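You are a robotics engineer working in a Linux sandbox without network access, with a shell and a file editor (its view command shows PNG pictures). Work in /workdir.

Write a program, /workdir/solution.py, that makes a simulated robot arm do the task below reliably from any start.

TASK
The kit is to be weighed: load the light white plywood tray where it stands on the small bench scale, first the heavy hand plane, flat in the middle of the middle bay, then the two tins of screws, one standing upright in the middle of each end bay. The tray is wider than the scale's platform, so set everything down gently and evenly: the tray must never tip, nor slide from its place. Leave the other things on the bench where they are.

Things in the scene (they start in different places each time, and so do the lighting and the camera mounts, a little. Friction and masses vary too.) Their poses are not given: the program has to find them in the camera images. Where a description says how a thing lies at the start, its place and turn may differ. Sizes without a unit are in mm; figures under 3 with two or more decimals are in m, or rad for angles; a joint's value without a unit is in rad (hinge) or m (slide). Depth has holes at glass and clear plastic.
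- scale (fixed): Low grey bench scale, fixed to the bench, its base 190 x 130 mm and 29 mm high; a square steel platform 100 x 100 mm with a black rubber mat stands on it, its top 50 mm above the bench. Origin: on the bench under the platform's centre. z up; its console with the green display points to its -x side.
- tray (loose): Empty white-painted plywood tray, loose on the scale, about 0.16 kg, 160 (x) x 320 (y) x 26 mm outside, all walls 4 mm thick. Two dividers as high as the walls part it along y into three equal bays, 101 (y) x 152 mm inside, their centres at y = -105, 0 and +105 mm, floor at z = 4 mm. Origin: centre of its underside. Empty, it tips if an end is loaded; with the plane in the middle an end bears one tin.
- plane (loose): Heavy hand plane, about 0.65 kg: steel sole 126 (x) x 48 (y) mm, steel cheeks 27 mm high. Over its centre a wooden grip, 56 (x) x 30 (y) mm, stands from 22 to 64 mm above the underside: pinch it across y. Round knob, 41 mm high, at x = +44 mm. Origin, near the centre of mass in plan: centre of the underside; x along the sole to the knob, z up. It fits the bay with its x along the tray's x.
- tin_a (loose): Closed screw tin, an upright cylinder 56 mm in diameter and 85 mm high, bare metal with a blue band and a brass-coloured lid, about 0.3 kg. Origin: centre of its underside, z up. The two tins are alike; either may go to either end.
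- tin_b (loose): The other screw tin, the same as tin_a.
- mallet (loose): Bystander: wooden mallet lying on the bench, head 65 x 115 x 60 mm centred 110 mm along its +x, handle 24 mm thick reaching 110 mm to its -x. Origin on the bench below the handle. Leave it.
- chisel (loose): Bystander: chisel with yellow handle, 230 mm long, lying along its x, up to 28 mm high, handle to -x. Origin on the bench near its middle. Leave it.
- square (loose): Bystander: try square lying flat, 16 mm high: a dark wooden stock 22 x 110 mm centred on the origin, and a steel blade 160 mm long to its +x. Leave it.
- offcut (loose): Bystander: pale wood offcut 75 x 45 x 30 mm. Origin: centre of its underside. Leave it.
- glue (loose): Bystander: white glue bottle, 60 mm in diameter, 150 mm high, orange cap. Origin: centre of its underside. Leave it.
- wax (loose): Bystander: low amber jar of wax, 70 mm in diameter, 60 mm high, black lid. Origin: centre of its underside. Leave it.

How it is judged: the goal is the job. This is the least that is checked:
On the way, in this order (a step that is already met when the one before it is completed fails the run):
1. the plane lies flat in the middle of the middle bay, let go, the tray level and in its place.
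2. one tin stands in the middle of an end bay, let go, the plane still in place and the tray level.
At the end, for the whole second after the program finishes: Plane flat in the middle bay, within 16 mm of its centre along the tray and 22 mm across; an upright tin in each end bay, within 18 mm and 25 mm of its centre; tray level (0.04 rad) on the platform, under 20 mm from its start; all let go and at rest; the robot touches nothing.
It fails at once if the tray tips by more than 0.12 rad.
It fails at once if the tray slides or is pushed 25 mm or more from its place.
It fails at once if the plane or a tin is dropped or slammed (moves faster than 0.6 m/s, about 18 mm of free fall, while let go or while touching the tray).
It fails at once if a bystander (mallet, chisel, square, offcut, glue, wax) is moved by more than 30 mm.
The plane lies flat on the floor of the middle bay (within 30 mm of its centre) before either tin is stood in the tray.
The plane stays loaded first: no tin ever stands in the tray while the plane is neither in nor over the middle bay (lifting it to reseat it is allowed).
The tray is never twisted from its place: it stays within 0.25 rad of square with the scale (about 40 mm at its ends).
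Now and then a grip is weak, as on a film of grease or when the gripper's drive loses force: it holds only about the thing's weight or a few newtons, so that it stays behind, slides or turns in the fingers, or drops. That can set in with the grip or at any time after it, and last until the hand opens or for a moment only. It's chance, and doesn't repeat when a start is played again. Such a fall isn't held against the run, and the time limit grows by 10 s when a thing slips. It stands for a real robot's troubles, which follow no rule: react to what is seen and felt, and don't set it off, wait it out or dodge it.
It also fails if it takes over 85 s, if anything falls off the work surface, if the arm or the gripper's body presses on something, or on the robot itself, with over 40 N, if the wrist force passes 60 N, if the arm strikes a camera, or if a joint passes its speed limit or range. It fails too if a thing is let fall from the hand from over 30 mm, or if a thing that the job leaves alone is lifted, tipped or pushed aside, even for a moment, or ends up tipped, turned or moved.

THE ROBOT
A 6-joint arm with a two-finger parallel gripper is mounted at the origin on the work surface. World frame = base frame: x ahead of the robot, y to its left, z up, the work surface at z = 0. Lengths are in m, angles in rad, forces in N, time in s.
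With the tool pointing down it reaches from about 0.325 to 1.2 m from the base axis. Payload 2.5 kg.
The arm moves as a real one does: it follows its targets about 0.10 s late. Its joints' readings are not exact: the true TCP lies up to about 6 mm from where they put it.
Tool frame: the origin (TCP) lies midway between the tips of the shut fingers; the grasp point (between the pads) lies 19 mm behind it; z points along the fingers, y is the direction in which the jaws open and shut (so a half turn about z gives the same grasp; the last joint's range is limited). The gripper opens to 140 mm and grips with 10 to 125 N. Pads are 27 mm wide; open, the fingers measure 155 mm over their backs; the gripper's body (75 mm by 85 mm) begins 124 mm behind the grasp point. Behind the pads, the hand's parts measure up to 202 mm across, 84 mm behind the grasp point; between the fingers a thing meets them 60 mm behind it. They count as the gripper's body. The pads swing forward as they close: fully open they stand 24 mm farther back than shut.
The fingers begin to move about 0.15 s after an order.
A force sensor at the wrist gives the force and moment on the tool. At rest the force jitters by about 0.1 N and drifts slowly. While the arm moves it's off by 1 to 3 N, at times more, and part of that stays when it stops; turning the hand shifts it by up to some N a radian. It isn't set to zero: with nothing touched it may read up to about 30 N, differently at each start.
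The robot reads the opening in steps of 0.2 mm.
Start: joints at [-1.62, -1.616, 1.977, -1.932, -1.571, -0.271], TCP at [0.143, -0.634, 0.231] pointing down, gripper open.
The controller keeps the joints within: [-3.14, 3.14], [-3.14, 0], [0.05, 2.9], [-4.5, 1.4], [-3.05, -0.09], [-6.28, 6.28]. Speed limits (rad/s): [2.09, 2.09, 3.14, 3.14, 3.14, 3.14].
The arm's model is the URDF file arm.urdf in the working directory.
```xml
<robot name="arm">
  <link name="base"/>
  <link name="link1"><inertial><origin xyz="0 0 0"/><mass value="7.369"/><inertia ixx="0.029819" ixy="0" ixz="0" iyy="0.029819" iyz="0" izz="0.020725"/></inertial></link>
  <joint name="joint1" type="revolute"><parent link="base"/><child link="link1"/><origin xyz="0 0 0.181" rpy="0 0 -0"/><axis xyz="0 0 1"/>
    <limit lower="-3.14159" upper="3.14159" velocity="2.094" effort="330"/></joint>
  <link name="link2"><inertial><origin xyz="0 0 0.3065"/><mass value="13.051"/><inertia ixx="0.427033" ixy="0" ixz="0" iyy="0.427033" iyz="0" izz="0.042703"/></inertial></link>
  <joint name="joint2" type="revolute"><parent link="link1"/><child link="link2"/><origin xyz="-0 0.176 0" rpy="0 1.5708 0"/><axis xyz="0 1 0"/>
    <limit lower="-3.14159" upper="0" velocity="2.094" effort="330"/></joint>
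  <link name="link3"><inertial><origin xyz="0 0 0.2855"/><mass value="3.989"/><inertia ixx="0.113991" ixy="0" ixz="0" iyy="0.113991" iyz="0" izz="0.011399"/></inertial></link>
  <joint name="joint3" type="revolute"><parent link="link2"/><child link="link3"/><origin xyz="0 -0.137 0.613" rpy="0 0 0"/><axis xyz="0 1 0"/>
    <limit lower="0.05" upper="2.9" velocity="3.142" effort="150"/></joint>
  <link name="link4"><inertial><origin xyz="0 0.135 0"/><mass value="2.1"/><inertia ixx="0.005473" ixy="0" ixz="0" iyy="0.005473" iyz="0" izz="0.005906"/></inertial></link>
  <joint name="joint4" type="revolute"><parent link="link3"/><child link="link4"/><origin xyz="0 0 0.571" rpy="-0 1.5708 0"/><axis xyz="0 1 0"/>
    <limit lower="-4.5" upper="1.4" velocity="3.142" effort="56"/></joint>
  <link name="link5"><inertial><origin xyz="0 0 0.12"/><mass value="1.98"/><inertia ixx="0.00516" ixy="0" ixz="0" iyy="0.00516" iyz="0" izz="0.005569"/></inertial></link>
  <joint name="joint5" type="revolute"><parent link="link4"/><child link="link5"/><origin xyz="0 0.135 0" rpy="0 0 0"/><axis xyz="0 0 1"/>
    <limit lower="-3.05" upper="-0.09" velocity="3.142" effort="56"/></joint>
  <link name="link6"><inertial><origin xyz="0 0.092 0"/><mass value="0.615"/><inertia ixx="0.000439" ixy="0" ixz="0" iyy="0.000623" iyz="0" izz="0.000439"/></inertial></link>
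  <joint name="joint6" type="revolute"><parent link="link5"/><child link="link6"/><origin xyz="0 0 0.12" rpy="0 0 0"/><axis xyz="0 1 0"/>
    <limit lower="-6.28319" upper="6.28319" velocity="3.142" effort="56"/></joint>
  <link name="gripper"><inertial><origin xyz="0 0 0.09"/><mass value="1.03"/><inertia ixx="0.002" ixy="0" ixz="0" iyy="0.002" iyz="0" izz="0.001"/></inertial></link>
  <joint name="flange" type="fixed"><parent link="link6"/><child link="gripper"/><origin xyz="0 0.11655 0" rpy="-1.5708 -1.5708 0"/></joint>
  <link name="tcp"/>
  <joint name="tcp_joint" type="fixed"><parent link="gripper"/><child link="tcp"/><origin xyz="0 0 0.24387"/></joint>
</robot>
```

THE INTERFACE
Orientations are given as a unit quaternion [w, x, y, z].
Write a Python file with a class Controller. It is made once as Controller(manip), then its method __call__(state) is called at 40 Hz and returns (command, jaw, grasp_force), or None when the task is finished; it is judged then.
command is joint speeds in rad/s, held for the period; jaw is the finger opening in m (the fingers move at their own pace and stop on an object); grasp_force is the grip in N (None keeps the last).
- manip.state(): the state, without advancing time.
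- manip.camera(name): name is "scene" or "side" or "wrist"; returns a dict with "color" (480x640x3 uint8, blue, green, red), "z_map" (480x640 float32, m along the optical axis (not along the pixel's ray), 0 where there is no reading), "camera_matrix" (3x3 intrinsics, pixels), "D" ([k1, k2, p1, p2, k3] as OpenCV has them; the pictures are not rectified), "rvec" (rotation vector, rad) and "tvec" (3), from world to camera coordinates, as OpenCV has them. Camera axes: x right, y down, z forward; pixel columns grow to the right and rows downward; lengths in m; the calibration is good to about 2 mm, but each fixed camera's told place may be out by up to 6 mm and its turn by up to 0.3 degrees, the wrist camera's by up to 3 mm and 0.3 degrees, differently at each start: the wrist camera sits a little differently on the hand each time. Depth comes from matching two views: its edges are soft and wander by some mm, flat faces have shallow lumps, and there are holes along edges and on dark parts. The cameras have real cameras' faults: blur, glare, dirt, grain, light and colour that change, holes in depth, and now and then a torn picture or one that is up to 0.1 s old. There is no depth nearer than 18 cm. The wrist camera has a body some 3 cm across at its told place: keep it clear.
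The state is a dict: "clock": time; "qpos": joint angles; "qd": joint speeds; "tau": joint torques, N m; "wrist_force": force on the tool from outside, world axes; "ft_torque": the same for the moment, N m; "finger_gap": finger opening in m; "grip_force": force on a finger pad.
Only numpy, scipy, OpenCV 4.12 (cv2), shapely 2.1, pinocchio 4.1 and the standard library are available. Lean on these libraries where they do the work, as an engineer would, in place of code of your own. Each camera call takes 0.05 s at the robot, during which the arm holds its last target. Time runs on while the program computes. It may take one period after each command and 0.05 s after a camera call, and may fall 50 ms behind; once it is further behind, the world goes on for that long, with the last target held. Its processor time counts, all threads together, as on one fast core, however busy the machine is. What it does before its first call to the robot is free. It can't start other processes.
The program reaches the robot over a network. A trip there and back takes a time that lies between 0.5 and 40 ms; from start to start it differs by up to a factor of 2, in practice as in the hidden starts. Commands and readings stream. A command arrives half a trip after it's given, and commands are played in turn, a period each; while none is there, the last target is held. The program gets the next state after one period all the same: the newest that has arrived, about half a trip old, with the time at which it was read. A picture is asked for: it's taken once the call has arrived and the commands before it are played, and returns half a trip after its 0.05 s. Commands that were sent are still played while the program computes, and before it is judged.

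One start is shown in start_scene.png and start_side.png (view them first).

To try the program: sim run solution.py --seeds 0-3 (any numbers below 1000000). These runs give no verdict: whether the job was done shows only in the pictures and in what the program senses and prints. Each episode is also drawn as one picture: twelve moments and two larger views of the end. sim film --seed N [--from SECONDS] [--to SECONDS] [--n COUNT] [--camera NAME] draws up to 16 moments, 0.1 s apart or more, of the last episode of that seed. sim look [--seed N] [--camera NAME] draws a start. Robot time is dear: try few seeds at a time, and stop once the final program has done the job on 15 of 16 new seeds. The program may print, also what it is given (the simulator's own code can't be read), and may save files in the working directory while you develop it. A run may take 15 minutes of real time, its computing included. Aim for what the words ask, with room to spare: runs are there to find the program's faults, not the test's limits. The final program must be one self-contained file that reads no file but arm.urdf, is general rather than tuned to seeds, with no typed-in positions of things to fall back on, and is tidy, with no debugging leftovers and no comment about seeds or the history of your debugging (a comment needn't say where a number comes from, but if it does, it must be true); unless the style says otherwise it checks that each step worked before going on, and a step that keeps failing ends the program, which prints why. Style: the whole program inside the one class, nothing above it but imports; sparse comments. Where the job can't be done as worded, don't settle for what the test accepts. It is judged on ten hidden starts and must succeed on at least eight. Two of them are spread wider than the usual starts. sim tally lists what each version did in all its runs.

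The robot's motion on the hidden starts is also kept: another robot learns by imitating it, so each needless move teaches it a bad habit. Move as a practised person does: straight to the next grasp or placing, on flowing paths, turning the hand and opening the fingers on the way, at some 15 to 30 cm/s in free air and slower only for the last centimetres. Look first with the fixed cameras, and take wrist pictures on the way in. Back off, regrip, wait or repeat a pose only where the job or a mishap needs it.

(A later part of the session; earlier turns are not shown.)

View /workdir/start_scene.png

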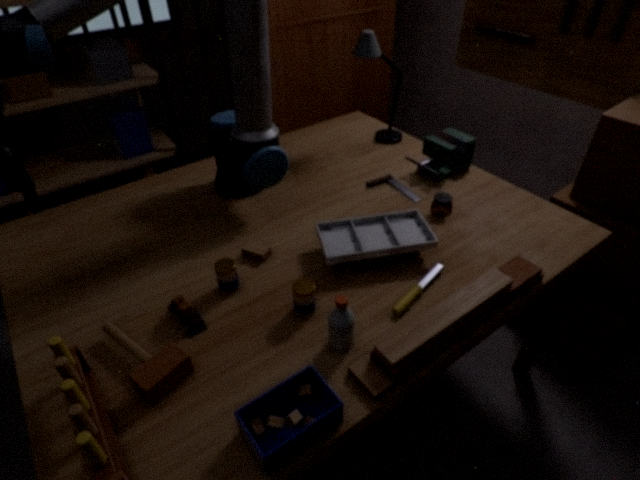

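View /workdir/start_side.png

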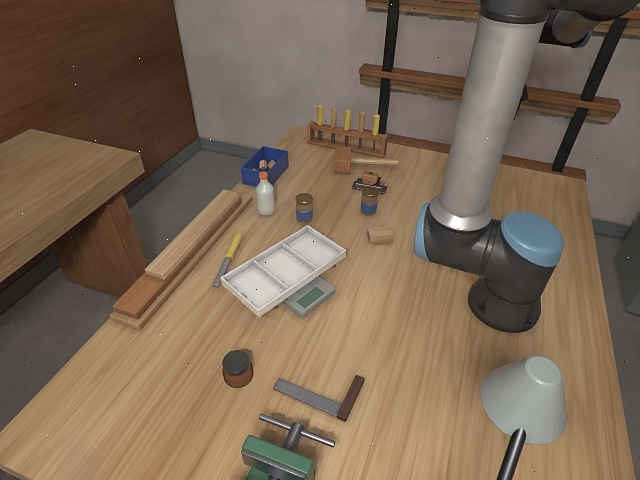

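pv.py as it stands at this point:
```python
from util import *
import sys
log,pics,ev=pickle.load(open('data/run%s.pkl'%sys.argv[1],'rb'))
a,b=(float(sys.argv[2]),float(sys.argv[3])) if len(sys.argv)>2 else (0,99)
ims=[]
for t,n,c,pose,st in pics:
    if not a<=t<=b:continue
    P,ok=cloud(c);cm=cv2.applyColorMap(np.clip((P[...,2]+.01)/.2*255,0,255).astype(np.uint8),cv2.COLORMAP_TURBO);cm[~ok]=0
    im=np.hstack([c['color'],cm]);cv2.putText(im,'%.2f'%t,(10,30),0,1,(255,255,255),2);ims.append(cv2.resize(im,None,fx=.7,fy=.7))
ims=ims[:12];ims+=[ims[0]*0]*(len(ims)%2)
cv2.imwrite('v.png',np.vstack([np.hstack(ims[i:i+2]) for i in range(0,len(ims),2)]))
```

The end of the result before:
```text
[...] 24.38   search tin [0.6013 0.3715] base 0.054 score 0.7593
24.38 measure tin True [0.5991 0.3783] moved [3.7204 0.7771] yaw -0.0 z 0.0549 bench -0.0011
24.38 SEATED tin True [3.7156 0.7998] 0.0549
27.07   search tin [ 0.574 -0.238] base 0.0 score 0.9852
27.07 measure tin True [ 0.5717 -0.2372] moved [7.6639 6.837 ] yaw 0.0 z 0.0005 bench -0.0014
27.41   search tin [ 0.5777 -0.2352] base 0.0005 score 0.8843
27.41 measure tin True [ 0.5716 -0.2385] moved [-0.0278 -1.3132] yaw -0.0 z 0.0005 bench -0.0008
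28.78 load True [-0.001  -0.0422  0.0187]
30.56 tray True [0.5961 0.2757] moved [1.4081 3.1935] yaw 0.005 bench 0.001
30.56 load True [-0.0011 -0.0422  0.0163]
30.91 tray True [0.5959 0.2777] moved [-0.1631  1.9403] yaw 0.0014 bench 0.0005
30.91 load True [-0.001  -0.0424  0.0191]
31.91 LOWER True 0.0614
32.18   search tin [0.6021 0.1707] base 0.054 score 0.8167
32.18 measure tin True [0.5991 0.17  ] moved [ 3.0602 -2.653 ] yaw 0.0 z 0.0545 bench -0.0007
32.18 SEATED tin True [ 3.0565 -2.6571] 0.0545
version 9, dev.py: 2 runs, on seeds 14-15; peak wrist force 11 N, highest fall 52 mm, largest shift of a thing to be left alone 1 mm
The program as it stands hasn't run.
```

```bash
cd /workdir; python3 pv.py 14 6 10.2
```

View /workdir/v.png

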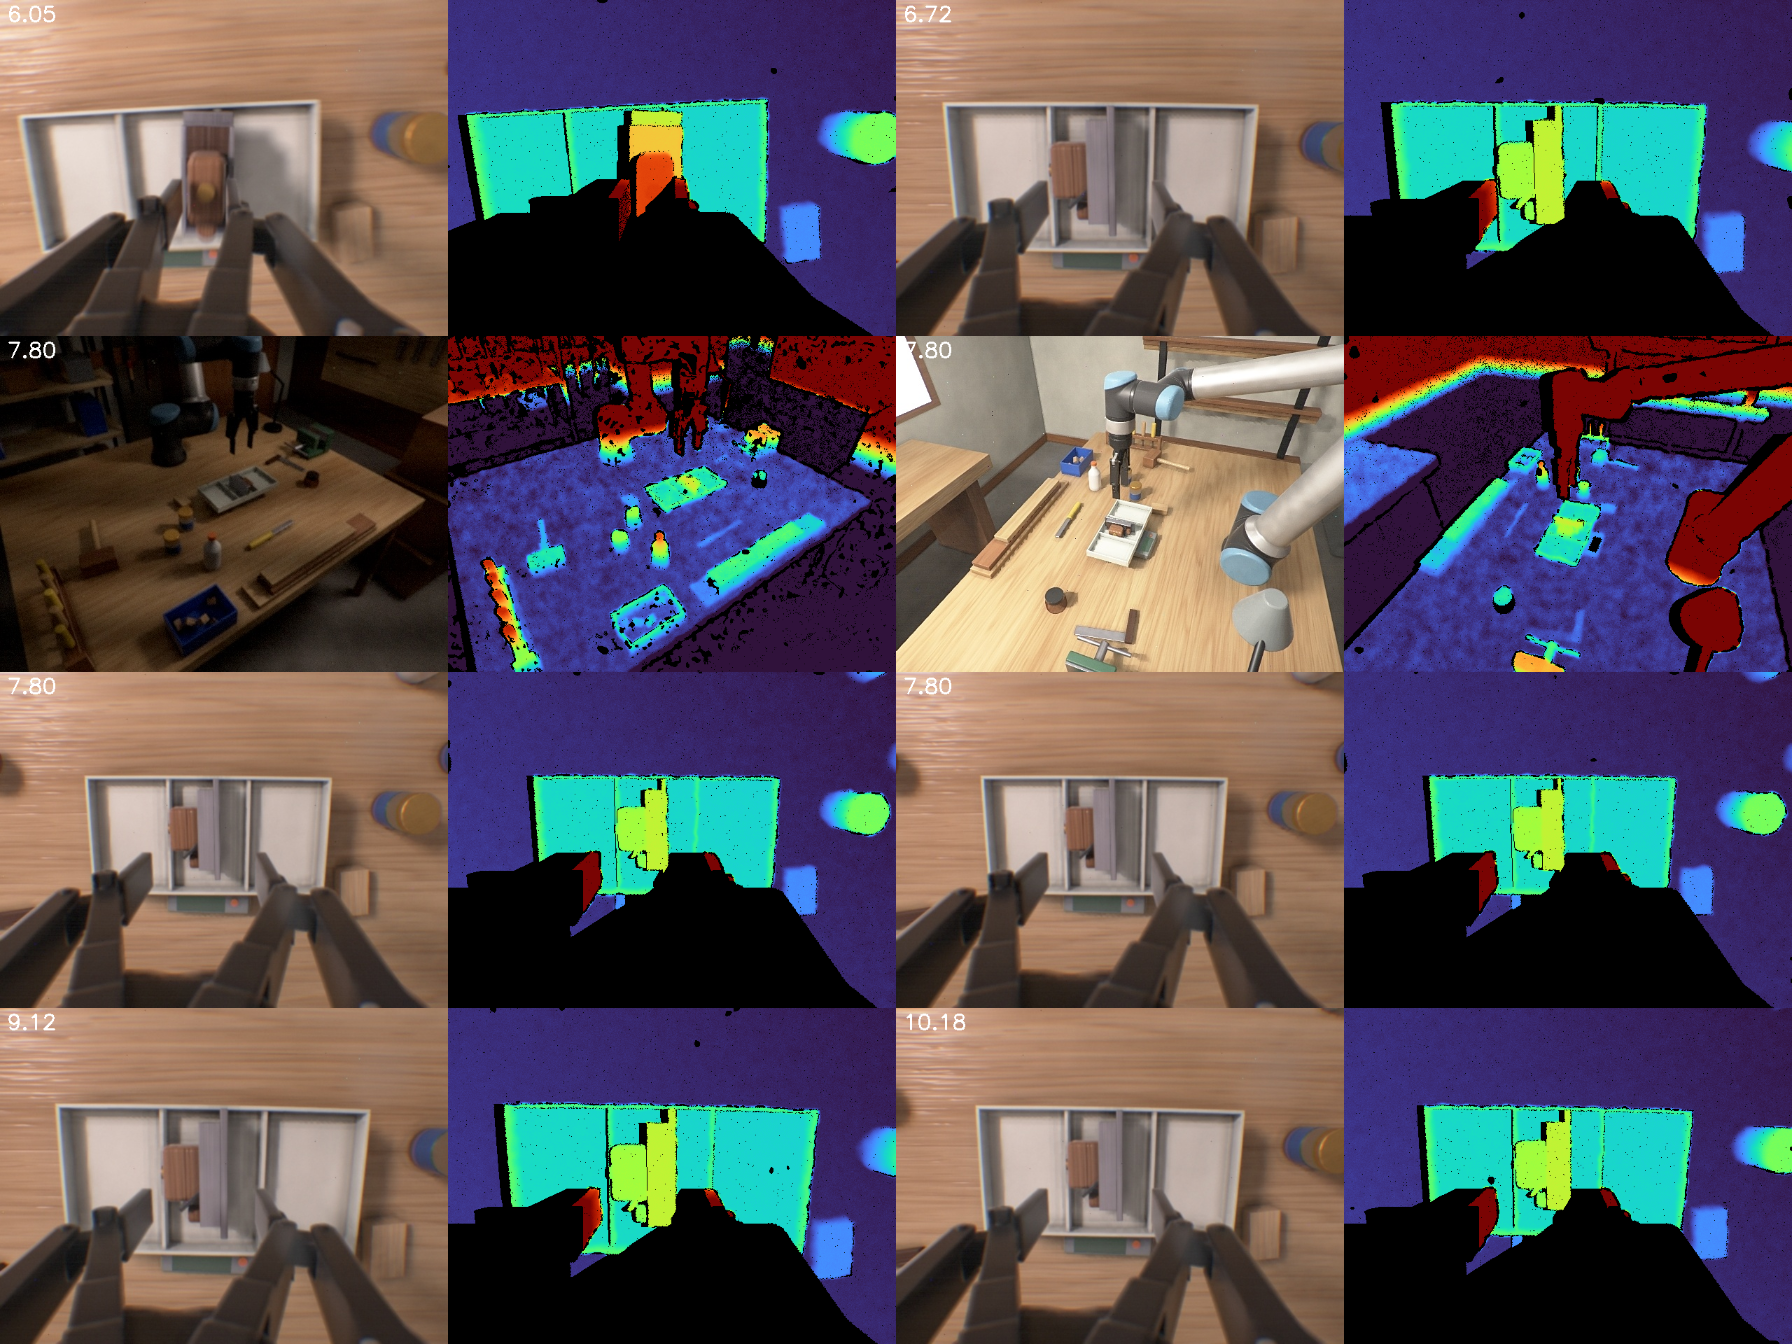

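```bash
cd /workdir; sed -n 1,470p solution.py
```

```bash
cd /workdir; sed -n '471,$p' solution.py; grep -h "search" data/ev1[2-5].txt | awk '$3=="plane"||$3=="tin"' | grep -v "base 0.0 score 0.[0-4]" | awk '{print $3,$NF}' | sort -k2 | awk '$2>0.55' | head -8
```

```text
from collections import deque
from types import SimpleNamespace

import cv2
import numpy as np
import pinocchio as pin
from numpy.lib.stride_tricks import sliding_window_view
from scipy.optimize import least_squares
from scipy.signal.windows import tukey
from scipy.spatial.transform import Rotation


class Controller:
    """Loads the tray: the plane in the middle bay, then a tin in each end bay.

    A hand pose is (x, y, z, yaw, pitch) of the TCP. The hand frame has x towards the wrist
    camera, y along the jaws' travel and z up the fingers; pitch turns about y.
    """

    class Mishap(Exception):
        """A step did not work; the thing is looked for and taken again."""

    class Failure(Exception):
        """The job cannot go on."""

    DT, CELL = 0.025, 0.004
    CRUISE, RISE, SINK, CREEP, TURN, RAMP = 0.25, 0.18, 0.16, 0.008, 1.3, 0.45
    FLOOR, RIM, BAY_PITCH = 0.054, 0.076, 0.105
    HOVER, LOOK = 0.004, 0.030
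    SOFT_GRIP, FIRM_GRIP, HARD_GRIP = 20.0, 40.0, 70.0
    TRIES = 5

    # slabs: (level, top, half length, half width, corner radius), the outlines seen from above.
    # profile: boxes (x, z, half length, half height), the side view along the jaws.
    SHAPES = {
        "tray": SimpleNamespace(height=0.076, half=(0.080, 0.160), cue=None,
                                slabs=[(0.042, 0.076, 0.080, 0.160, 0.0)]),
        "plane": SimpleNamespace(height=0.064, half=(0.063, 0.024), cue="dark",
                                 slabs=[(0.050, 0.061, 0.028, 0.015, 0.005),
                                        (0.015, 0.024, 0.050, 0.024, 0.0)],
                                 profile=[(0, 0.043, 0.028, 0.021), (0, 0.012, 0.050, 0.0125),
                                          (0, 0.0035, 0.063, 0.0035), (0.042, 0.033, 0.010, 0.008),
                                          (-0.042, 0.033, 0.010, 0.008)],
                                 width=0.030, opening=0.078, tips=0.035, weight=6.4),
        "tin": SimpleNamespace(height=0.085, half=(0.028, 0.028), cue="blue",
                               slabs=[(0.068, 0.084, 0.028, 0.028, 0.028)],
                               profile=[(0, 0.0425, 0.028, 0.0425)],
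                               width=0.056, opening=0.096, tips=0.042, weight=2.9),
        "fallen tin": SimpleNamespace(height=0.056, half=(0.043, 0.028), cue="blue",
                                      slabs=[(0.036, 0.040, 0.043, 0.026, 0.0)], opening=0.084),
        "wax": SimpleNamespace(height=0.060, half=(0.035, 0.035), cue="dark",
                               slabs=[(0.045, 0.060, 0.035, 0.035, 0.035)]),
    }

    def __init__(self, manip):
        self.manip = manip
        self.arm = pin.buildModelFromUrdf("arm.urdf")
        self.arm_data = self.arm.createData()
        self.tcp = self.arm.getFrameId("tcp")
        self.stencils = {name: self.make_stencils(s) for name, s in self.SHAPES.items()}
        self.bench_grid = self.grid((0.5, 0.0), (0.6, 0.9))
        self.lenses = {}
        self.state = manip.state()
        self.q = np.array(self.state["qpos"])
        tool = self.forward(self.q)
        self.pose = np.r_[tool.translation, np.arctan2(*tool.rotation[1::-1, 0]), 0.0]
        self.plan = np.zeros((0, 5))
        self.jaw, self.grip = self.state["finger_gap"], self.SOFT_GRIP
        self.forces = deque([self.state["wrist_force"][2]], maxlen=40)
        self.clutter = np.zeros(self.bench_grid.shape, np.float32)
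        self.load = self.hand_eye = self.tray = None
        self.things = []
        self.script = self.job()

    def __call__(self, state):
        self.state = state
        self.forces.append(state["wrist_force"][2])
        try:
            next(self.script)
        except StopIteration:
            return None
        except self.Failure as why:
            print(f"Stopped: {why}")
            return None
        if len(self.plan):
            self.pose, self.plan = self.pose + self.plan[0], self.plan[1:]
        speed = (self.inverse(self.pose, self.q, 2) - self.q) / self.DT
        speed /= max(1.0, np.max(np.abs(speed) / (0.8 * self.arm.velocityLimit)))
        self.q = self.q + speed * self.DT
        return speed, self.jaw, self.grip

    # The job

    def job(self):
        self.find_everything()
        plane, *tins = self.things
        # The far end is loaded first, so that no tin is carried over the other.
        far = -1 if self.to_tray((tins[0].xy + tins[1].xy) / 2)[1] > 0 else 1
        tins.sort(key=lambda tin: np.linalg.norm(tin.xy - self.tray.xy))
        tins[0].bay, tins[1].bay = far, -far
        while thing := next((t for t in [plane, *tins] if not t.done), None):
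            thing.tries += 1
            if thing.tries > self.TRIES:
                raise self.Failure(f"the {thing.name} is not in its bay after {self.TRIES} tries")
            try:
                yield from self.pick(thing)
                yield from self.lift(thing)
                yield from self.set_down(thing)
                yield from self.release(thing)
            except self.Mishap as what:
                print(f"{self.state['clock']:.1f} s, {thing.name}: {what}")
                yield from self.recover(thing)
        yield from self.withdraw(self.FLOOR + self.SHAPES["tin"].height + 0.035)
        print("The tray is loaded.")

    def pick(self, thing):
        shape = self.SHAPES[thing.name]
        held = self.SHAPES[self.upright(thing)]
        benches = []

        def aim():
            view = self.picture("wrist")
            self.jaw = opening
            thing.bench = self.bench_level(view, thing.xy, benches)
            if not self.measure(thing, view):
                return None
            return self.nearest(self.grasps(thing, like=self.goal()), self.goal())

        self.grip = self.SOFT_GRIP
        for opening in (shape.opening, held.width + 0.022):
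            goal, clear = self.best_pose(self.grasps(thing), opening, thing)
            if clear:
                break
        self.jaw = shape.opening
        level = thing.z + shape.height
        self.travel(goal, level)
        yield from self.approach(level, aim)
        free = np.median(self.forces)
        while len(self.plan) > 4:
            yield
            if self.forces[-1] - free > 12:
                self.halt()
                raise self.Mishap("the fingers struck something on the way down")
        self.jaw = 0.0
        for _ in range(40):
            yield
            if self.state["grip_force"] > 0.6 * self.grip and self.state["finger_gap"] < held.width + 0.003:
                break
        else:
            raise self.Mishap("the grip is weak or askew")
        if self.state["finger_gap"] < held.width - 0.006:
            raise self.Mishap("the fingers closed on nothing")
        self.grip = self.FIRM_GRIP
        origin, pitch = np.r_[thing.xy, thing.z + thing.bench], 0.0
        if thing.name == "fallen tin":
            origin += np.r_[-self.turn(thing.yaw)[:, 0] * held.height / 2, held.width / 2]
            pitch = np.pi / 2 * np.sign(np.cos(thing.yaw - self.pose[3]))
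        offset = (origin - self.goal()[:3]) @ self.rotation(self.pose)
        self.load = SimpleNamespace(thing=thing, shape=held,
                                    seat=np.r_[offset[0], offset[2], pitch - self.pose[4]])

    def lift(self, thing):
        """Set off for the bay, and check on the way up that the thing comes along."""
        start, seat = self.goal(), self.load.seat
        self.head_for_bay(thing)
        while self.pose[2] < start[2] + 0.035 and len(self.plan):
            yield from self.tick()
        self.measure_load(self.picture("wrist"))
        slid = seat[1] - self.load.seat[1]
        if slid > 0.003:
            self.grip = self.HARD_GRIP
        if slid < 0.007 and self.state["grip_force"] > 0.5 * self.SOFT_GRIP:
            return
        self.brake()
        yield from self.finish_moves()
        self.measure_load(self.picture("wrist"))
        above = max(seat[1] - self.load.seat[1], 0) + self.HOVER
        self.steer(np.r_[start[:2], min(start[2] + above, self.pose[2]), start[3:]], speed=0.08)
        yield from self.lower(min(above + 0.002, 0.010))
        raise self.Mishap("the grip is weak, so it was put back")

    def set_down(self, thing):
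        benches = []

        def aim():
            view = self.picture("wrist")
            self.tray.bench = self.bench_level(view, self.bay_centre(thing.bay), benches)
            self.tray.confirmed |= self.measure_tray(view)
            if not (self.measure_load(view) and self.tray.confirmed):
                return None
            return self.nearest(self.placings(thing, like=self.goal()), self.goal())

        for _ in range(3):
            yield from self.approach(self.goal()[2] + self.RIM - self.FLOOR - self.HOVER, aim)
            floor = self.goal()[2] - self.HOVER
            touched = yield from self.lower(0.010)
            if (touched and -0.004 < self.pose[2] - floor < 0.006) or self.rests_on_floor():
                return
            print(f"{self.state['clock']:.1f} s, {thing.name}: not down on the tray's floor")
            self.head_for_bay(thing)
        raise self.Failure(f"the {thing.name} cannot be set down flat in its bay")

    def head_for_bay(self, thing):
        goal, _ = self.best_pose(self.placings(thing), self.load.shape.opening, thing)
        self.travel(goal, goal[2] + self.RIM - self.FLOOR - self.HOVER)

    def approach(self, level, aim):
        """Follow the plan, correcting it from wrist pictures before the TCP sinks to the level."""
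        while len(self.plan) and (self.sideways(self.goal() - self.pose) > 0.022 or self.plan[0, 2] > 0):
            yield from self.tick()
        target = aim()
        allowed = 0.016 if target is None else 0.008
        if target is None or self.sideways(target - self.goal()) < 0.03:
            if target is not None:
                self.steer(target, 0.45)
            while self.pose[2] > level + self.LOOK and len(self.plan):
                yield from self.tick()
            target = aim()
        for _ in range(5):
            if target is not None and self.sideways(target - self.goal()) < allowed:
                self.steer(target, 0.3)
                return
            target, height = (self.goal(), 0.09) if target is None else (target, 0.04)
            self.brake()
            self.steer(np.r_[target[:2], level + height, target[3:]])
            yield from self.finish_moves()
            self.steer(target)
            target = aim()
        self.brake()
        if self.load:
            raise self.Failure("the tray or the load cannot be made out with the wrist camera")
        raise self.Mishap("it is not where it was seen")

    def lower(self, reach):
        """Play out the descent, then creep on until the weight comes off the hand."""
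        hanging = np.median(self.forces)
        creep = np.full(round(reach / self.CREEP / self.DT), -self.CREEP * self.DT)
        self.mix(np.outer(np.r_[np.linspace(0, creep[0], 6), creep], [0, 0, 1, 0, 0]), max(len(self.plan) - 8, 0))
        while len(self.plan):
            yield from self.tick()
            relief, weight = self.forces[-1] - hanging, self.load.shape.weight
            step = self.forces[-1] - np.median(list(self.forces)[-10:-2])
            creeping = len(self.plan) < len(creep)
            if relief > weight + 3 or (creeping and (step > 2.5 or relief > weight / 2 + 2)):
                self.halt()
                yield from self.tick()
                return True
        return False

    def release(self, thing):
        thing.name = self.upright(thing)
        thing.xy, thing.z, thing.yaw = self.bay_centre(thing.bay), self.FLOOR, self.pose[3]
        thing.bench = self.tray.bench
        yield from self.open_hand(self.SHAPES[thing.name].opening)
        if abs(self.pose[4]) > 0.3:
            # A leaning hand cannot see the thing's top from close by.
            yield from self.withdraw(self.pose[2] + 0.08)
        for _ in range(3):
            if self.measure(thing, self.picture("wrist")):
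                break
            yield
        else:
            raise self.Mishap("it cannot be seen in its bay")
        if not self.check_seated(thing):
            raise self.Mishap("it does not sit in the middle of its bay")

    def recover(self, thing):
        """Let go, and find the thing again: below the hand or, failing that, anywhere on the bench."""
        self.brake()
        last = self.pose[:2] if self.load else thing.xy
        yield from self.open_hand(max(self.state["finger_gap"], self.SHAPES[thing.name].opening))
        yield from self.finish_moves()
        upright = self.upright(thing)
        views = [self.picture("wrist")]
        if not self.relocate(thing, [upright], views, self.grid(last, 0.15), 0.7):
            yield from self.withdraw(0.24)
            for _ in range(4):
                views = [self.picture(name) for name in ("scene", "side", "wrist")]
                if self.relocate(thing, ["tin", "fallen tin"] if upright == "tin" else [upright],
                                 views, self.bench_grid, 0.5):
                    break
                for _ in range(20):
                    yield
            else:
                raise self.Failure(f"the {upright} is lost, or lies so that it cannot be taken")
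            self.map_clutter(views)
        tins = self.things[1:]
        if thing.bay * self.to_tray(thing.xy)[1] < -0.06 and thing.z > 0.03 and not any(t.done for t in tins):
            tins[0].bay, tins[1].bay = tins[1].bay, tins[0].bay
        for other in self.things:
            if (other is thing or other.done) and self.measure(other, views[-1]):
                self.check_seated(other)

    def open_hand(self, opening):
        self.load, self.jaw = None, opening
        for _ in range(60):
            if self.state["finger_gap"] > opening - 0.014:
                return
            yield
        raise self.Failure("the gripper does not open")

    def withdraw(self, height):
        self.mix(self.stroke(np.r_[0, 0, max(height - self.goal()[2], 0), 0, 0], self.RISE))
        yield from self.finish_moves()

    @staticmethod
    def upright(thing):
        return "tin" if thing.name == "fallen tin" else thing.name

    def check_seated(self, thing):
        across, along = self.to_tray(thing.xy) - [0, thing.bay * self.BAY_PITCH]
        square = thing.name == "tin" or (thing.name == "plane" and abs(np.sin(thing.yaw - self.tray.yaw)) < 0.2)
        thing.done = square and abs(thing.z - self.FLOOR) < 0.005 and abs(along) < 0.010 and abs(across) < 0.012
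        return thing.done

    def rests_on_floor(self):
        view = self.picture("wrist")
        if not self.measure_load(view):
            return False
        x, z, pitch = self.load.seat
        origin = self.pose[:3] + self.rotation(self.pose) @ [x, 0, z]
        height = origin[2] - view.bench @ np.r_[origin[:2], 1]
        return -0.004 < height - self.FLOOR < 0.006 and abs(pitch + self.pose[4]) < 0.1

    @staticmethod
    def bench_level(view, xy, history):
        """The higher of the last two readings: a stale picture on the way down reads too low."""
        history.append(view.bench @ np.r_[xy, 1])
        return max(history[-2:])

    def bay_centre(self, bay):
        return self.tray.xy + self.turn(self.tray.yaw)[:, 1] * bay * self.BAY_PITCH

    def to_tray(self, xy):
        return (xy - self.tray.xy) @ self.turn(self.tray.yaw)

    # Choosing hand poses

    def grasps(self, thing, like=None):
        shape, base = self.SHAPES[thing.name], thing.z + thing.bench
        if thing.name == "fallen tin":
            # Taken leaning towards its lid, it can be stood up with a lean the other way.
            centre = np.r_[thing.xy + 0.010 * self.turn(thing.yaw)[:, 0], base + 0.034]
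            poses = [np.r_[centre, self.unwind(thing.yaw + flip), lean * np.cos(flip)]
                     for flip in (0, np.pi) for lean in (0.75, 0.55, 0.35)]
            return [p - np.r_[0.017 * self.rotation(p)[:, 2], 0, 0] for p in poses]
        yaws = self.yaws(thing.yaw if thing.name == "plane" else None, like)
        return [np.r_[thing.xy, base + shape.tips, yaw, 0] for yaw in yaws]

    def placings(self, thing, like=None):
        spot = np.r_[self.bay_centre(thing.bay), self.tray.bench + self.FLOOR + self.HOVER]
        yaws = self.yaws(self.tray.yaw if thing.name == "plane" else None, like)
        return [self.hand_for(spot, yaw) for yaw in yaws]

    def hand_for(self, spot, yaw):
        x, z, pitch = self.load.seat
        pose = np.r_[spot, yaw, -pitch if abs(pitch) > 0.045 else 0.0]
        pose[:3] -= self.rotation(pose) @ [x, 0, z]
        return pose

    def yaws(self, fixed, like):
        if fixed is not None:
            return [self.unwind(fixed), self.unwind(fixed + np.pi)]
        return self.pose[3] + np.radians(np.arange(-180, 180, 15)) if like is None else [like[3]]

    def unwind(self, yaw):
        return self.pose[3] + (yaw - self.pose[3] + np.pi) % (2 * np.pi) - np.pi

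    @staticmethod
    def nearest(poses, pose):
        return min(poses, key=lambda p: np.abs(p[3:] - pose[3:]).sum())

    def best_pose(self, poses, opening, ignore):
        """The reachable pose that keeps the hand clear of its neighbours with the least turning."""
        poses, hand = np.array(poses), self.hand_points(opening)
        tight = self.height_needed(poses, hand, self.obstacles(ignore, 0.004)) - poses[:, 2]
        roomy = self.height_needed(poses, hand, self.obstacles(ignore, 0.020)) - poses[:, 2]
        cost = (np.abs(poses[:, 3] - self.pose[3]) + 300 * np.maximum(tight, 0)
                + 2.0 * (roomy > 0))
        if ignore.name == "fallen tin" and not self.load:
            cost -= 10 * np.abs(poses[:, 4])
        for i in np.argsort(cost):
            if self.reachable(poses[i]):
                return poses[i], roomy[i] <= 0
        raise self.Failure(f"the {ignore.name} or its bay is out of reach")

    def reachable(self, pose):
        wrist = pose[:3] + 0.36 * self.rotation(pose)[:, 2]
        if not 0.29 < np.hypot(*wrist[:2]) < 1.15:
            return False
        q = self.q
        for between in np.linspace(self.pose, pose, 8)[1:]:
            q = self.inverse(between, q, 3)
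        return bool(np.all(q > self.arm.lowerPositionLimit + 0.15)
                    and np.all(q < self.arm.upperPositionLimit - 0.15))

    @staticmethod
    def hand_points(opening):
        """Points on the underside of the hand, in the hand frame."""
        pad, knuckle = opening / 2, max(opening / 2 + 0.032, 0.066)
        rows = [(0.013, pad, 0), (0.013, pad + 0.008, 0), (0.013, pad + 0.008, 0.03),
                (0.016, pad + 0.020, 0.055), (0.018, knuckle, 0.075), (0.018, 0, 0.079),
                (0.018, pad, 0.079), (0.040, 0.043, 0.143), (0.040, 0, 0.143), (0.085, 0.02, 0.205)]
        swing = 0.024 * (opening / 0.14) ** 2
        return np.array([(a * x, b * y, z + swing * (z < 0.06)) for x, y, z in rows for a in (-1, 1) for b in (-1, 1)])

    def load_points(self):
        """Points on the load's underside, as low as it can slide before it drops."""
        shape, (x, z, pitch) = self.load.shape, self.load.seat
        points = [(a * shape.half[0], b * shape.half[1], 0)
                  for a in np.linspace(-1, 1, 7) for b in (-1, 0, 1)]
        points = Rotation.from_euler("y", pitch).apply(points) + [x, 0, z]
        return points - [0, 0, np.clip(shape.height + z - 0.018, 0.005, 0.025)]

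    def obstacles(self, ignore, margin):
        heights = self.clutter.copy()
        for thing in [self.tray, *self.things]:
            if thing is not ignore:
                self.paint(heights, thing, thing.z + self.SHAPES[thing.name].height)
        size = 2 * round(margin / self.CELL) + 1
        return cv2.dilate(heights, cv2.getStructuringElement(cv2.MORPH_ELLIPSE, (size, size)))

    def paint(self, heights, thing, value, margin=0.0):
        half = np.add(self.SHAPES[thing.name].half, margin)
        corners = thing.xy + half * [(1, 1), (1, -1), (-1, -1), (-1, 1)] @ self.turn(thing.yaw).T
        cv2.fillConvexPoly(heights, self.cells(self.bench_grid, corners)[:, ::-1].copy(), float(value))

    def height_needed(self, poses, points, heights):
        points = np.einsum("nij,kj->nki", self.rotation(poses), points)
        cells = self.cells(self.bench_grid, points[..., :2] + poses[:, None, :2])
        cells = np.clip(cells, 0, np.array(heights.shape) - 1)
        return np.max(heights[cells[..., 0], cells[..., 1]] - points[..., 2], axis=1)

    # Motion: the plan holds one pose step a period, and strokes are summed into it.

    def tick(self):
        yield
        if self.load and self.state["finger_gap"] < self.load.shape.width - 0.008:
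            raise self.Mishap("it slipped out of the fingers")

    def finish_moves(self):
        while len(self.plan):
            yield from self.tick()
        for _ in range(4):
            yield from self.tick()

    def goal(self):
        return self.pose + self.plan.sum(axis=0)

    @staticmethod
    def sideways(delta):
        return np.linalg.norm(delta[..., :2], axis=-1) + 0.06 * np.abs(delta[..., 3:]).sum(axis=-1)

    def stroke(self, delta, speed, duration=0.0):
        steady = max(np.linalg.norm(delta[:3]) / speed, np.abs(delta[3:]).max() / self.TURN, 0.02)
        ramp = min(self.RAMP, np.sqrt(steady * self.RAMP))
        total = max(ramp + max(ramp, steady), duration)
        weights = tukey(round(total / self.DT) + 2, 2 * ramp / total if total > duration else 1)[1:-1]
        return np.outer(weights / weights.sum(), delta)

    def mix(self, steps, delay=0):
        missing = max(delay + len(steps) - len(self.plan), 0)
        self.plan = np.vstack([self.plan, np.zeros((missing, 5))])
        self.plan[delay:delay + len(steps)] += steps

    def steer(self, target, duration=0.0, speed=SINK):
        self.mix(self.stroke(target - self.goal(), speed, duration))

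    def brake(self):
        self.plan = np.linspace(1, 0, 9)[1:-1, None] * self.plan[:1] if len(self.plan) else self.plan
```

```text

    def halt(self):
        """Stop on contact, taking back the distance by which the target leads the arm."""
        lead = self.forward(self.state["qpos"]).translation[2] - self.pose[2]
        self.plan = np.zeros((0, 5))
        self.pose[2] += max(lead, 0.0)

    def travel(self, goal, level):
        """Plan rise, crossing and descent, overlapping as far as the things below allow."""
        self.brake()
        start = self.goal()
        cross = self.stroke((goal - start) * [1, 1, 0, 1, 1], self.CRUISE)
        path = start + np.cumsum(cross, axis=0)
        points = np.vstack([self.hand_points(self.state["finger_gap"]),
                            self.load_points() if self.load else self.hand_points(self.jaw)])
        heights = self.obstacles(self.load.thing if self.load else None, 0.016)
        need = self.height_needed(path, points, heights) + 0.016
        left, to_go = self.sideways(path - start), self.sideways(path - goal)
        # The last stretch stays high enough for the wrist pictures to take effect.
        need = np.maximum(need, np.where(to_go < 0.04, level + self.LOOK + 0.5 * to_go, 0))
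        cruise = need.max() + 0.008
        need = np.minimum(need, np.minimum(start[2] + 6 * left, level + self.LOOK + 6 * to_go))
        up = self.stroke(np.r_[0, 0, cruise - start[2], 0, 0], self.RISE,
                         0.8 * len(cross) * self.DT if cruise < start[2] else 0.0)
        down = self.stroke(np.r_[0, 0, goal[2] - cruise, 0, 0], self.SINK)
        index = np.arange(len(cross))

        def climbed(steps, ticks):
            return np.interp(ticks, np.arange(-1, len(steps)), np.r_[0, np.cumsum(steps[:, 2])])

        wait = next(n for n in range(len(up) + 1)
                    if np.all(start[2] + climbed(up, index + n) > need - 0.001))
        z = start[2] + climbed(up, index + wait)
        sink = next(n for n in range(max(len(up) - wait - 6, 0), len(up) + len(cross) + 1)
                    if np.all(z + climbed(down, index - n) > need - 0.002))
        self.mix(up)
        self.mix(cross, wait)
        self.mix(down, wait + sink)

    # Kinematics

    @staticmethod
    def turn(yaw):
        return np.array([[np.cos(yaw), -np.sin(yaw)], [np.sin(yaw), np.cos(yaw)]])

    @staticmethod
    def rotation(pose):
        return Rotation.from_euler("ZY", pose[..., 3:]).as_matrix()

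    def forward(self, q):
        pin.framesForwardKinematics(self.arm, self.arm_data, np.asarray(q))
        return self.arm_data.oMf[self.tcp].copy()

    def inverse(self, pose, q, rounds):
        target = pin.SE3(self.rotation(pose) * [1, -1, -1], pose[:3].copy())
        for _ in range(rounds):
            error = pin.log6(self.forward(q).actInv(target)).vector
            q = q + np.linalg.solve(pin.computeFrameJacobian(self.arm, self.arm_data, q, self.tcp), error)
        return q

    # Pictures

    def picture(self, name):
        """A rectified point image, its heights counted from the bench as seen in it, fingers left out."""
        shot = self.manip.camera(name)
        if name not in self.lenses:
            step = 2 if name == "wrist" else 1
            matrix = np.diag([1 / step, 1 / step, 1]) @ shot["camera_matrix"]
            size = (640 // step, 480 // step)
            maps = cv2.initUndistortRectifyMap(shot["camera_matrix"], shot["D"], None, matrix, size, cv2.CV_32FC1)
            pixels = np.dstack([*np.meshgrid(*map(np.arange, size)), np.ones(size[::-1])])
            self.lenses[name] = matrix, maps, np.float32(pixels @ np.linalg.inv(matrix).T)
        matrix, maps, rays = self.lenses[name]
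        rotation = cv2.Rodrigues(shot["rvec"])[0]
        eye = -rotation.T @ shot["tvec"]
        depth = cv2.remap(shot["z_map"], *maps, cv2.INTER_NEAREST)
        if name == "wrist":
            if self.hand_eye is None:
                hand = self.rotation(self.pose).T
                self.hand_eye = np.c_[hand @ rotation.T, hand @ (eye - self.pose[:3])]
            x, y, z = cv2.split(cv2.transform(rays * depth[..., None], self.hand_eye))
            outward = np.abs(y) - self.state["finger_gap"] / 2
            depth[(np.abs(x) < 0.022) & (outward > -0.004) & (outward < 0.035) & (z > -0.005)] = 0
        seen = depth > 0
        local = rays[seen] * depth[seen, None]
        points = cv2.transform(local[None], np.c_[rotation.T, eye])[0]
        bench = self.fit_bench(points[::23])
        error = points[:, :2] @ np.float32(bench[:2]) + np.float32(bench[2])
        if name == "wrist":
            points[:, 2] -= error
        else:
            points = np.float32(eye) + (points - np.float32(eye)) * (eye[2] / (eye[2] - error))[:, None]
        height = np.full(depth.shape, 9, np.float32)
        height[seen] = points[:, 2]
        colour = cv2.remap(shot["color"], *maps, cv2.INTER_LINEAR)
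        raised = (points[:, 2] > 0.01) & (points[:, 2] < 0.2)
        return SimpleNamespace(points=points, local=local, eye=eye, rotation=rotation, bench=bench,
                               raised=points[raised], raised_pixels=np.flatnonzero(seen)[raised],
                               height=np.where(seen, height, cv2.medianBlur(height, 3)), colour=colour,
                               projection=matrix @ np.c_[rotation, shot["tvec"]])

    @staticmethod
    def fit_bench(points):
        points = points[(np.abs(points[:, 2]) < 0.03) & (np.hypot(*points[:, :2].T) < 1.1)]
        if len(points) < 50:
            return np.zeros(3)
        terms = np.c_[points[:, :2], np.ones(len(points))]
        bench = np.array([0, 0, np.median(points[:, 2])])
        for band in (0.008, 0.005, 0.004):
            near = np.abs(points[:, 2] - terms @ bench) < band
            bench = np.linalg.lstsq(terms[near], points[near, 2], rcond=None)[0]
        return bench

    def grid(self, centre, half):
        half = np.broadcast_to(half, 2)
        return SimpleNamespace(corner=centre - half, shape=tuple(np.int32(2 * half / self.CELL)))

    def cells(self, grid, xy):
        return np.int32(np.round((xy - grid.corner) / self.CELL))

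    def raster(self, grid, points):
        """The height of the highest point in each cell."""
        cells = self.cells(grid, points[:, :2])
        inside = np.all((cells >= 0) & (cells < grid.shape), axis=1)
        heights = np.zeros(grid.shape, np.float32)
        np.maximum.at(heights, tuple(cells[inside].T), points[inside, 2])
        return heights

    def empty(self, view, grid, level):
        """Cells through which the camera sees past the given level."""
        to_world = [[0, self.CELL, grid.corner[0]], [self.CELL, 0, grid.corner[1]], [0, 0, level], [0, 0, 1]]
        return cv2.warpPerspective(view.height, view.projection @ to_world, grid.shape[::-1], borderValue=9,
                                   flags=cv2.INTER_NEAREST | cv2.WARP_INVERSE_MAP) < level

    def evidence(self, views, grid, level):
        """1 where something stands up to the level, -1 where nothing does, 0 where it is hidden."""
        total = np.zeros(grid.shape, np.float32)
        for view in views:
            z = view.raised[:, 2]
            solid = cv2.dilate(self.raster(grid, view.raised[(z > level) & (z < level + 0.055)]), None) > 0
            total += np.where(self.empty(view, grid, level), -1, solid)
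        return np.clip(total, -1, 1)

    @staticmethod
    def tinted(view, cue):
        """The raised points that are blue, or dark, next to the bench's colour."""
        colour = cv2.blur(view.colour, (3, 3)).reshape(-1, 3)
        bench = np.median(colour[::19][np.abs(view.height.ravel()[::19]) < 0.01], axis=0) + 3
        blue, _, red = ((colour[view.raised_pixels] + 3.0) / bench).T
        return view.raised[blue > 2.1 * red if cue == "blue" else red < 0.5]

    # Finding things

    @staticmethod
    def outline_distance(xy, half, radius=0.0):
        beyond = np.abs(xy) - half + radius
        return (np.hypot(np.maximum(beyond[..., 0], 0), np.maximum(beyond[..., 1], 0))
                + np.minimum(np.maximum(beyond[..., 0], beyond[..., 1]), 0) - radius)

    def make_stencils(self, shape):
        """For each slab and yaw, weights over the inside of its outline and over a ring around it."""
        reach = int((np.hypot(*shape.half) + 0.02) / self.CELL)
        xy = self.CELL * np.mgrid[-reach:reach + 1, -reach:reach + 1].reshape(2, -1).T
        yaws = np.radians(np.arange(0, 180, 180 if shape.half[0] == shape.half[1] else 6))
        weights = []
        for _, _, length, width, radius in shape.slabs:
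            distance = np.array([self.outline_distance(xy @ self.turn(yaw), (length, width), radius) for yaw in yaws])
            masks = distance < -0.003, (distance > 0.005) & (distance < 0.02)
            weights.append([np.float32(mask.T / mask.sum(axis=1)) for mask in masks])
        return reach, yaws, weights

    def search(self, name, views, grid, base=0.0, avoid=(), coloured=True, taken=0.0):
        """The best match for a shape standing at the base height, with a score of at most 1."""
        shape, (reach, yaws, weights) = self.SHAPES[name], self.stencils[name]
        layers = [self.evidence(views, grid, base + slab[0] - 0.005 * coloured) for slab in shape.slabs]
        taller = self.evidence(views, grid, base + shape.height + 0.014) > 0
        penalty = cv2.blur(np.float32(taller + taken), (7, 7))
        if shape.cue and coloured:
            tint = np.vstack([self.tinted(view, shape.cue) for view in views])
            tint = self.raster(grid, tint[(tint[:, 2] > base) & (tint[:, 2] < base + 0.05)]) > 0
            penalty += 0.25 * (1 - np.minimum(cv2.blur(np.float32(tint), (21, 21)) / 0.04, 1))
        for xy in avoid:
            cv2.circle(penalty, self.cells(grid, xy)[::-1].tolist(), round(0.05 / self.CELL), 2, -1)
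        # Only the places that score best regardless of yaw are tried at every yaw.
        size = (2 * reach + 1,) * 2
        rough = sum(cv2.filter2D(np.maximum(layer, 0), -1, (inside - ring).mean(axis=1).reshape(size))
                    for layer, (inside, ring) in zip(layers, weights)) / len(layers) - penalty
        count = 120 if name == "tray" or not coloured else 600
        cells = np.unravel_index(np.argpartition(-rough.ravel(), count)[:count], grid.shape)
        scores = -penalty[cells][:, None]
        for layer, (inside, ring) in zip(layers, weights):
            patches = sliding_window_view(np.pad(layer, reach), size)[cells].reshape(count, -1)
            scores = scores + (0.3 + patches @ (0.5 * inside - 0.2 * ring)
                               - 1.2 * (np.maximum(patches, 0) @ ring)) / len(layers)
        best, yaw = np.unravel_index(scores.argmax(), scores.shape)
        return SimpleNamespace(name=name, xy=grid.corner + self.CELL * np.array(cells)[:, best], z=base,
                               yaw=yaws[yaw], score=scores.max(),
                               bench=0.0, bay=0, tries=0, confirmed=False, done=False)

    def find_everything(self):
        self.picture("wrist")  # taken at rest, it tells where the camera sits on the hand
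        for _ in range(4):
            views = [self.picture("scene"), self.picture("side")]

            def find(names, found):
                for name in names:
                    found = found + [self.search(name, views, self.bench_grid, avoid=[t.xy for t in found])]
                return found

            # The wax jar looks much like the plane from afar, so the two are told apart together.
            found = find(["tray", "tin", "tin", "plane"], [])
            wax = find(["wax"], found[:3])[3]
            if np.linalg.norm(wax.xy - found[3].xy) < 0.05:
                other_wax, other_plane = find(["wax"], found)[4], find(["plane"], found)[4]
                if wax.score + other_plane.score > found[3].score + other_wax.score:
                    found[3] = other_plane
            weakest = min(found, key=lambda thing: thing.score)
            if weakest.score > 0.45:
                self.tray, self.things = found[0], found[:0:-1]
                self.measure_tray(min(views, key=lambda view: np.hypot(*(view.eye[:2] - self.tray.xy))))
                self.map_clutter(views)
                return
        raise self.Failure(f"the {weakest.name} is not to be found on the bench")

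    def map_clutter(self, views):
        """The heights of everything on the bench but the tray, the plane and the tins."""
        grid = self.bench_grid
        heights = self.raster(grid, np.vstack([view.raised for view in views]))
        heights = cv2.morphologyEx(heights, cv2.MORPH_CLOSE, np.ones((3, 3)))
        # Depth smears out behind edges; another camera sees through the smear.
        ceiling = np.full(grid.shape, 0.2, np.float32)
        for level in np.arange(0.16, 0.01, -0.02):
            ceiling[np.any([self.empty(view, grid, level) for view in views], axis=0)] = level
        self.clutter = np.maximum(self.clutter, np.minimum(heights, cv2.dilate(ceiling, np.ones((5, 5)))))
        for thing in [self.tray, *self.things]:
            self.paint(self.clutter, thing, 0.0, 0.016)

    def relocate(self, thing, names, views, grid, least):
        avoid, taken = [t.xy for t in self.things if t is not thing], 0.0
        if grid is self.bench_grid and thing.confirmed:
            taken = 0.4 * (self.clutter > 0.035)
        elif grid is self.bench_grid:
            avoid.append(thing.xy)
        matches = [self.search(name, views, grid, base, avoid, taken=taken)
                   for name in names for base in (0.0, self.FLOOR)]
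        matches = [m for m in matches if m.score > least
                   and np.all(np.abs(self.to_tray(m.xy)) < self.SHAPES["tray"].half) == (m.z > 0)]
        if not matches:
            return False
        match = max(matches, key=lambda m: m.score)
        thing.name, thing.xy, thing.yaw, thing.z = match.name, match.xy, match.yaw, match.z
        if thing.name == "fallen tin":
            self.point_to_lid(thing, views)
        else:
            self.measure(thing, views[-1])
        return True

    def point_to_lid(self, tin, views):
        """The blue band is nearer to the tin's underside than to its lid."""
        band = (np.vstack([self.tinted(view, "blue") for view in views])[:, :2] - tin.xy) @ self.turn(tin.yaw)
        band = band[np.all(np.abs(band) < (0.055, 0.035), axis=1)]
        if len(band) > 15 and np.median(band[:, 0]) > 0:
            tin.yaw += np.pi

    def fit_outline(self, thing, view, points):
        """Fit x, y and yaw: points on a slab lie inside its outline, rays that pass it outside."""
        sets = []
        for level, top, length, width, radius in self.SHAPES[thing.name].slabs:
            level, top = level + thing.z, top + thing.z
            on = points[(points[:, 2] > level) & (points[:, 2] < thing.z + self.SHAPES[thing.name].height + 0.008)]
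            past = points[points[:, 2] < level - 0.004]
            past = view.eye + (past - view.eye) * ((top - view.eye[2]) / (past[:, 2:] - view.eye[2]))
            xy, side = np.r_[on, past][:, :2], np.r_[np.ones(len(on)), -np.ones(len(past))]
            distance = self.outline_distance((xy - thing.xy) @ self.turn(thing.yaw), (length, width), radius)
            edge = np.flatnonzero(np.abs(distance) < (0.024 if thing.name == "tray" else 0.010))
            edge = edge[::len(edge) // 1500 + 1]
            sets.append((xy[edge], side[edge], (length, width), radius))
        if min(min(np.sum(side > 0), np.sum(side < 0)) for _, side, _, _ in sets) < 25:
            return False
        prior = np.r_[thing.xy, thing.yaw]

        def misfit(p):
            errors = [side * self.outline_distance((xy - p[:2]) @ self.turn(p[2]), half, radius)
                      for xy, side, half, radius in sets]
            return np.r_[np.maximum(np.concatenate(errors) + 0.001, 0), (p - prior) * [0.3, 0.3, 0.02]]

        fit = least_squares(misfit, prior, loss="cauchy", f_scale=0.004, x_scale=[1, 1, 10],
                            ftol=1e-3, gtol=None, max_nfev=20)
        if np.mean(fit.fun > 0.005) > 0.08:
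            return False
        thing.xy, thing.yaw = fit.x[:2], fit.x[2]
        return True

    def measure(self, thing, view):
        shape = self.SHAPES[thing.name]
        others = [t.xy for t in self.things if t is not thing]
        near = view.points[np.hypot(*(view.points[:, :2] - thing.xy).T) < 0.13]
        match = self.search(thing.name, [view], self.grid(thing.xy, 0.11), thing.z, others, coloured=False)
        if match.score < 0.55:
            return False
        crown = near[np.hypot(*(near[:, :2] - match.xy).T) < 0.012, 2]
        if len(crown) < 8:
            return False
        match.z = np.median(crown) - shape.height
        if not self.fit_outline(match, view, near):
            return False
        thing.xy, thing.z, thing.confirmed = match.xy, match.z, True
        thing.yaw += (match.yaw - thing.yaw + np.pi / 2) % np.pi - np.pi / 2
        if thing.name == "fallen tin":
            self.point_to_lid(thing, [view])
        return True

    def measure_tray(self, view):
        points = view.points[::2]
        return self.fit_outline(self.tray, view, points[np.hypot(*(points[:, :2] - self.tray.xy).T) < 0.32])

    def measure_load(self, view):
        """Fit how the load sits in the hand (x, z, pitch) to the strip seen between the fingers."""
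        load = self.load
        points = cv2.transform(view.local[None], self.hand_eye)[0]
        x, z, pitch = load.seat
        middle = np.array([x, z]) + self.turn(-pitch)[:, 1] * load.shape.height / 2
        strip = points[(np.abs(points[:, 1]) < 0.009) & (np.hypot(*(points[:, ::2] - middle).T) < 0.075)
                       & (view.points[:, 2] > (self.FLOOR + 0.004 if self.pose[2] > 0.085 else 0.005))][:, ::2]
        if len(strip) < 40:
            return False
        strip, boxes = strip[::len(strip) // 250 + 1], np.array(load.shape.profile)

        def misfit(p):
            local = (strip - p[:2]) @ self.turn(-p[2])
            distance = self.outline_distance(local[:, None] - boxes[:, :2], boxes[:, 2:])
            return np.r_[np.abs(distance).min(axis=1), (p - load.seat) * [0.1, 0.02, 0.001]]

        for drop, swing in [(0, 0), (0.012, 0), (0.025, 0), (0.01, 0.35), (0.01, -0.35), (0.01, 0.8), (0.01, -0.8)]:
            start = np.r_[self.turn(-swing) @ [x, z] - [0, drop], pitch + swing]
            fit = least_squares(misfit, start, loss="cauchy", f_scale=0.002, x_scale=[1, 1, 25],
                                ftol=1e-3, gtol=None, max_nfev=25)
            if np.mean(fit.fun < 0.002) > 0.75:
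                load.seat = fit.x
                return True
        return False
plane 0.5593
plane 0.5724
plane 0.5985
plane 0.6026
tin 0.7278
tin 0.7593
plane 0.7726
tin 0.7726
```

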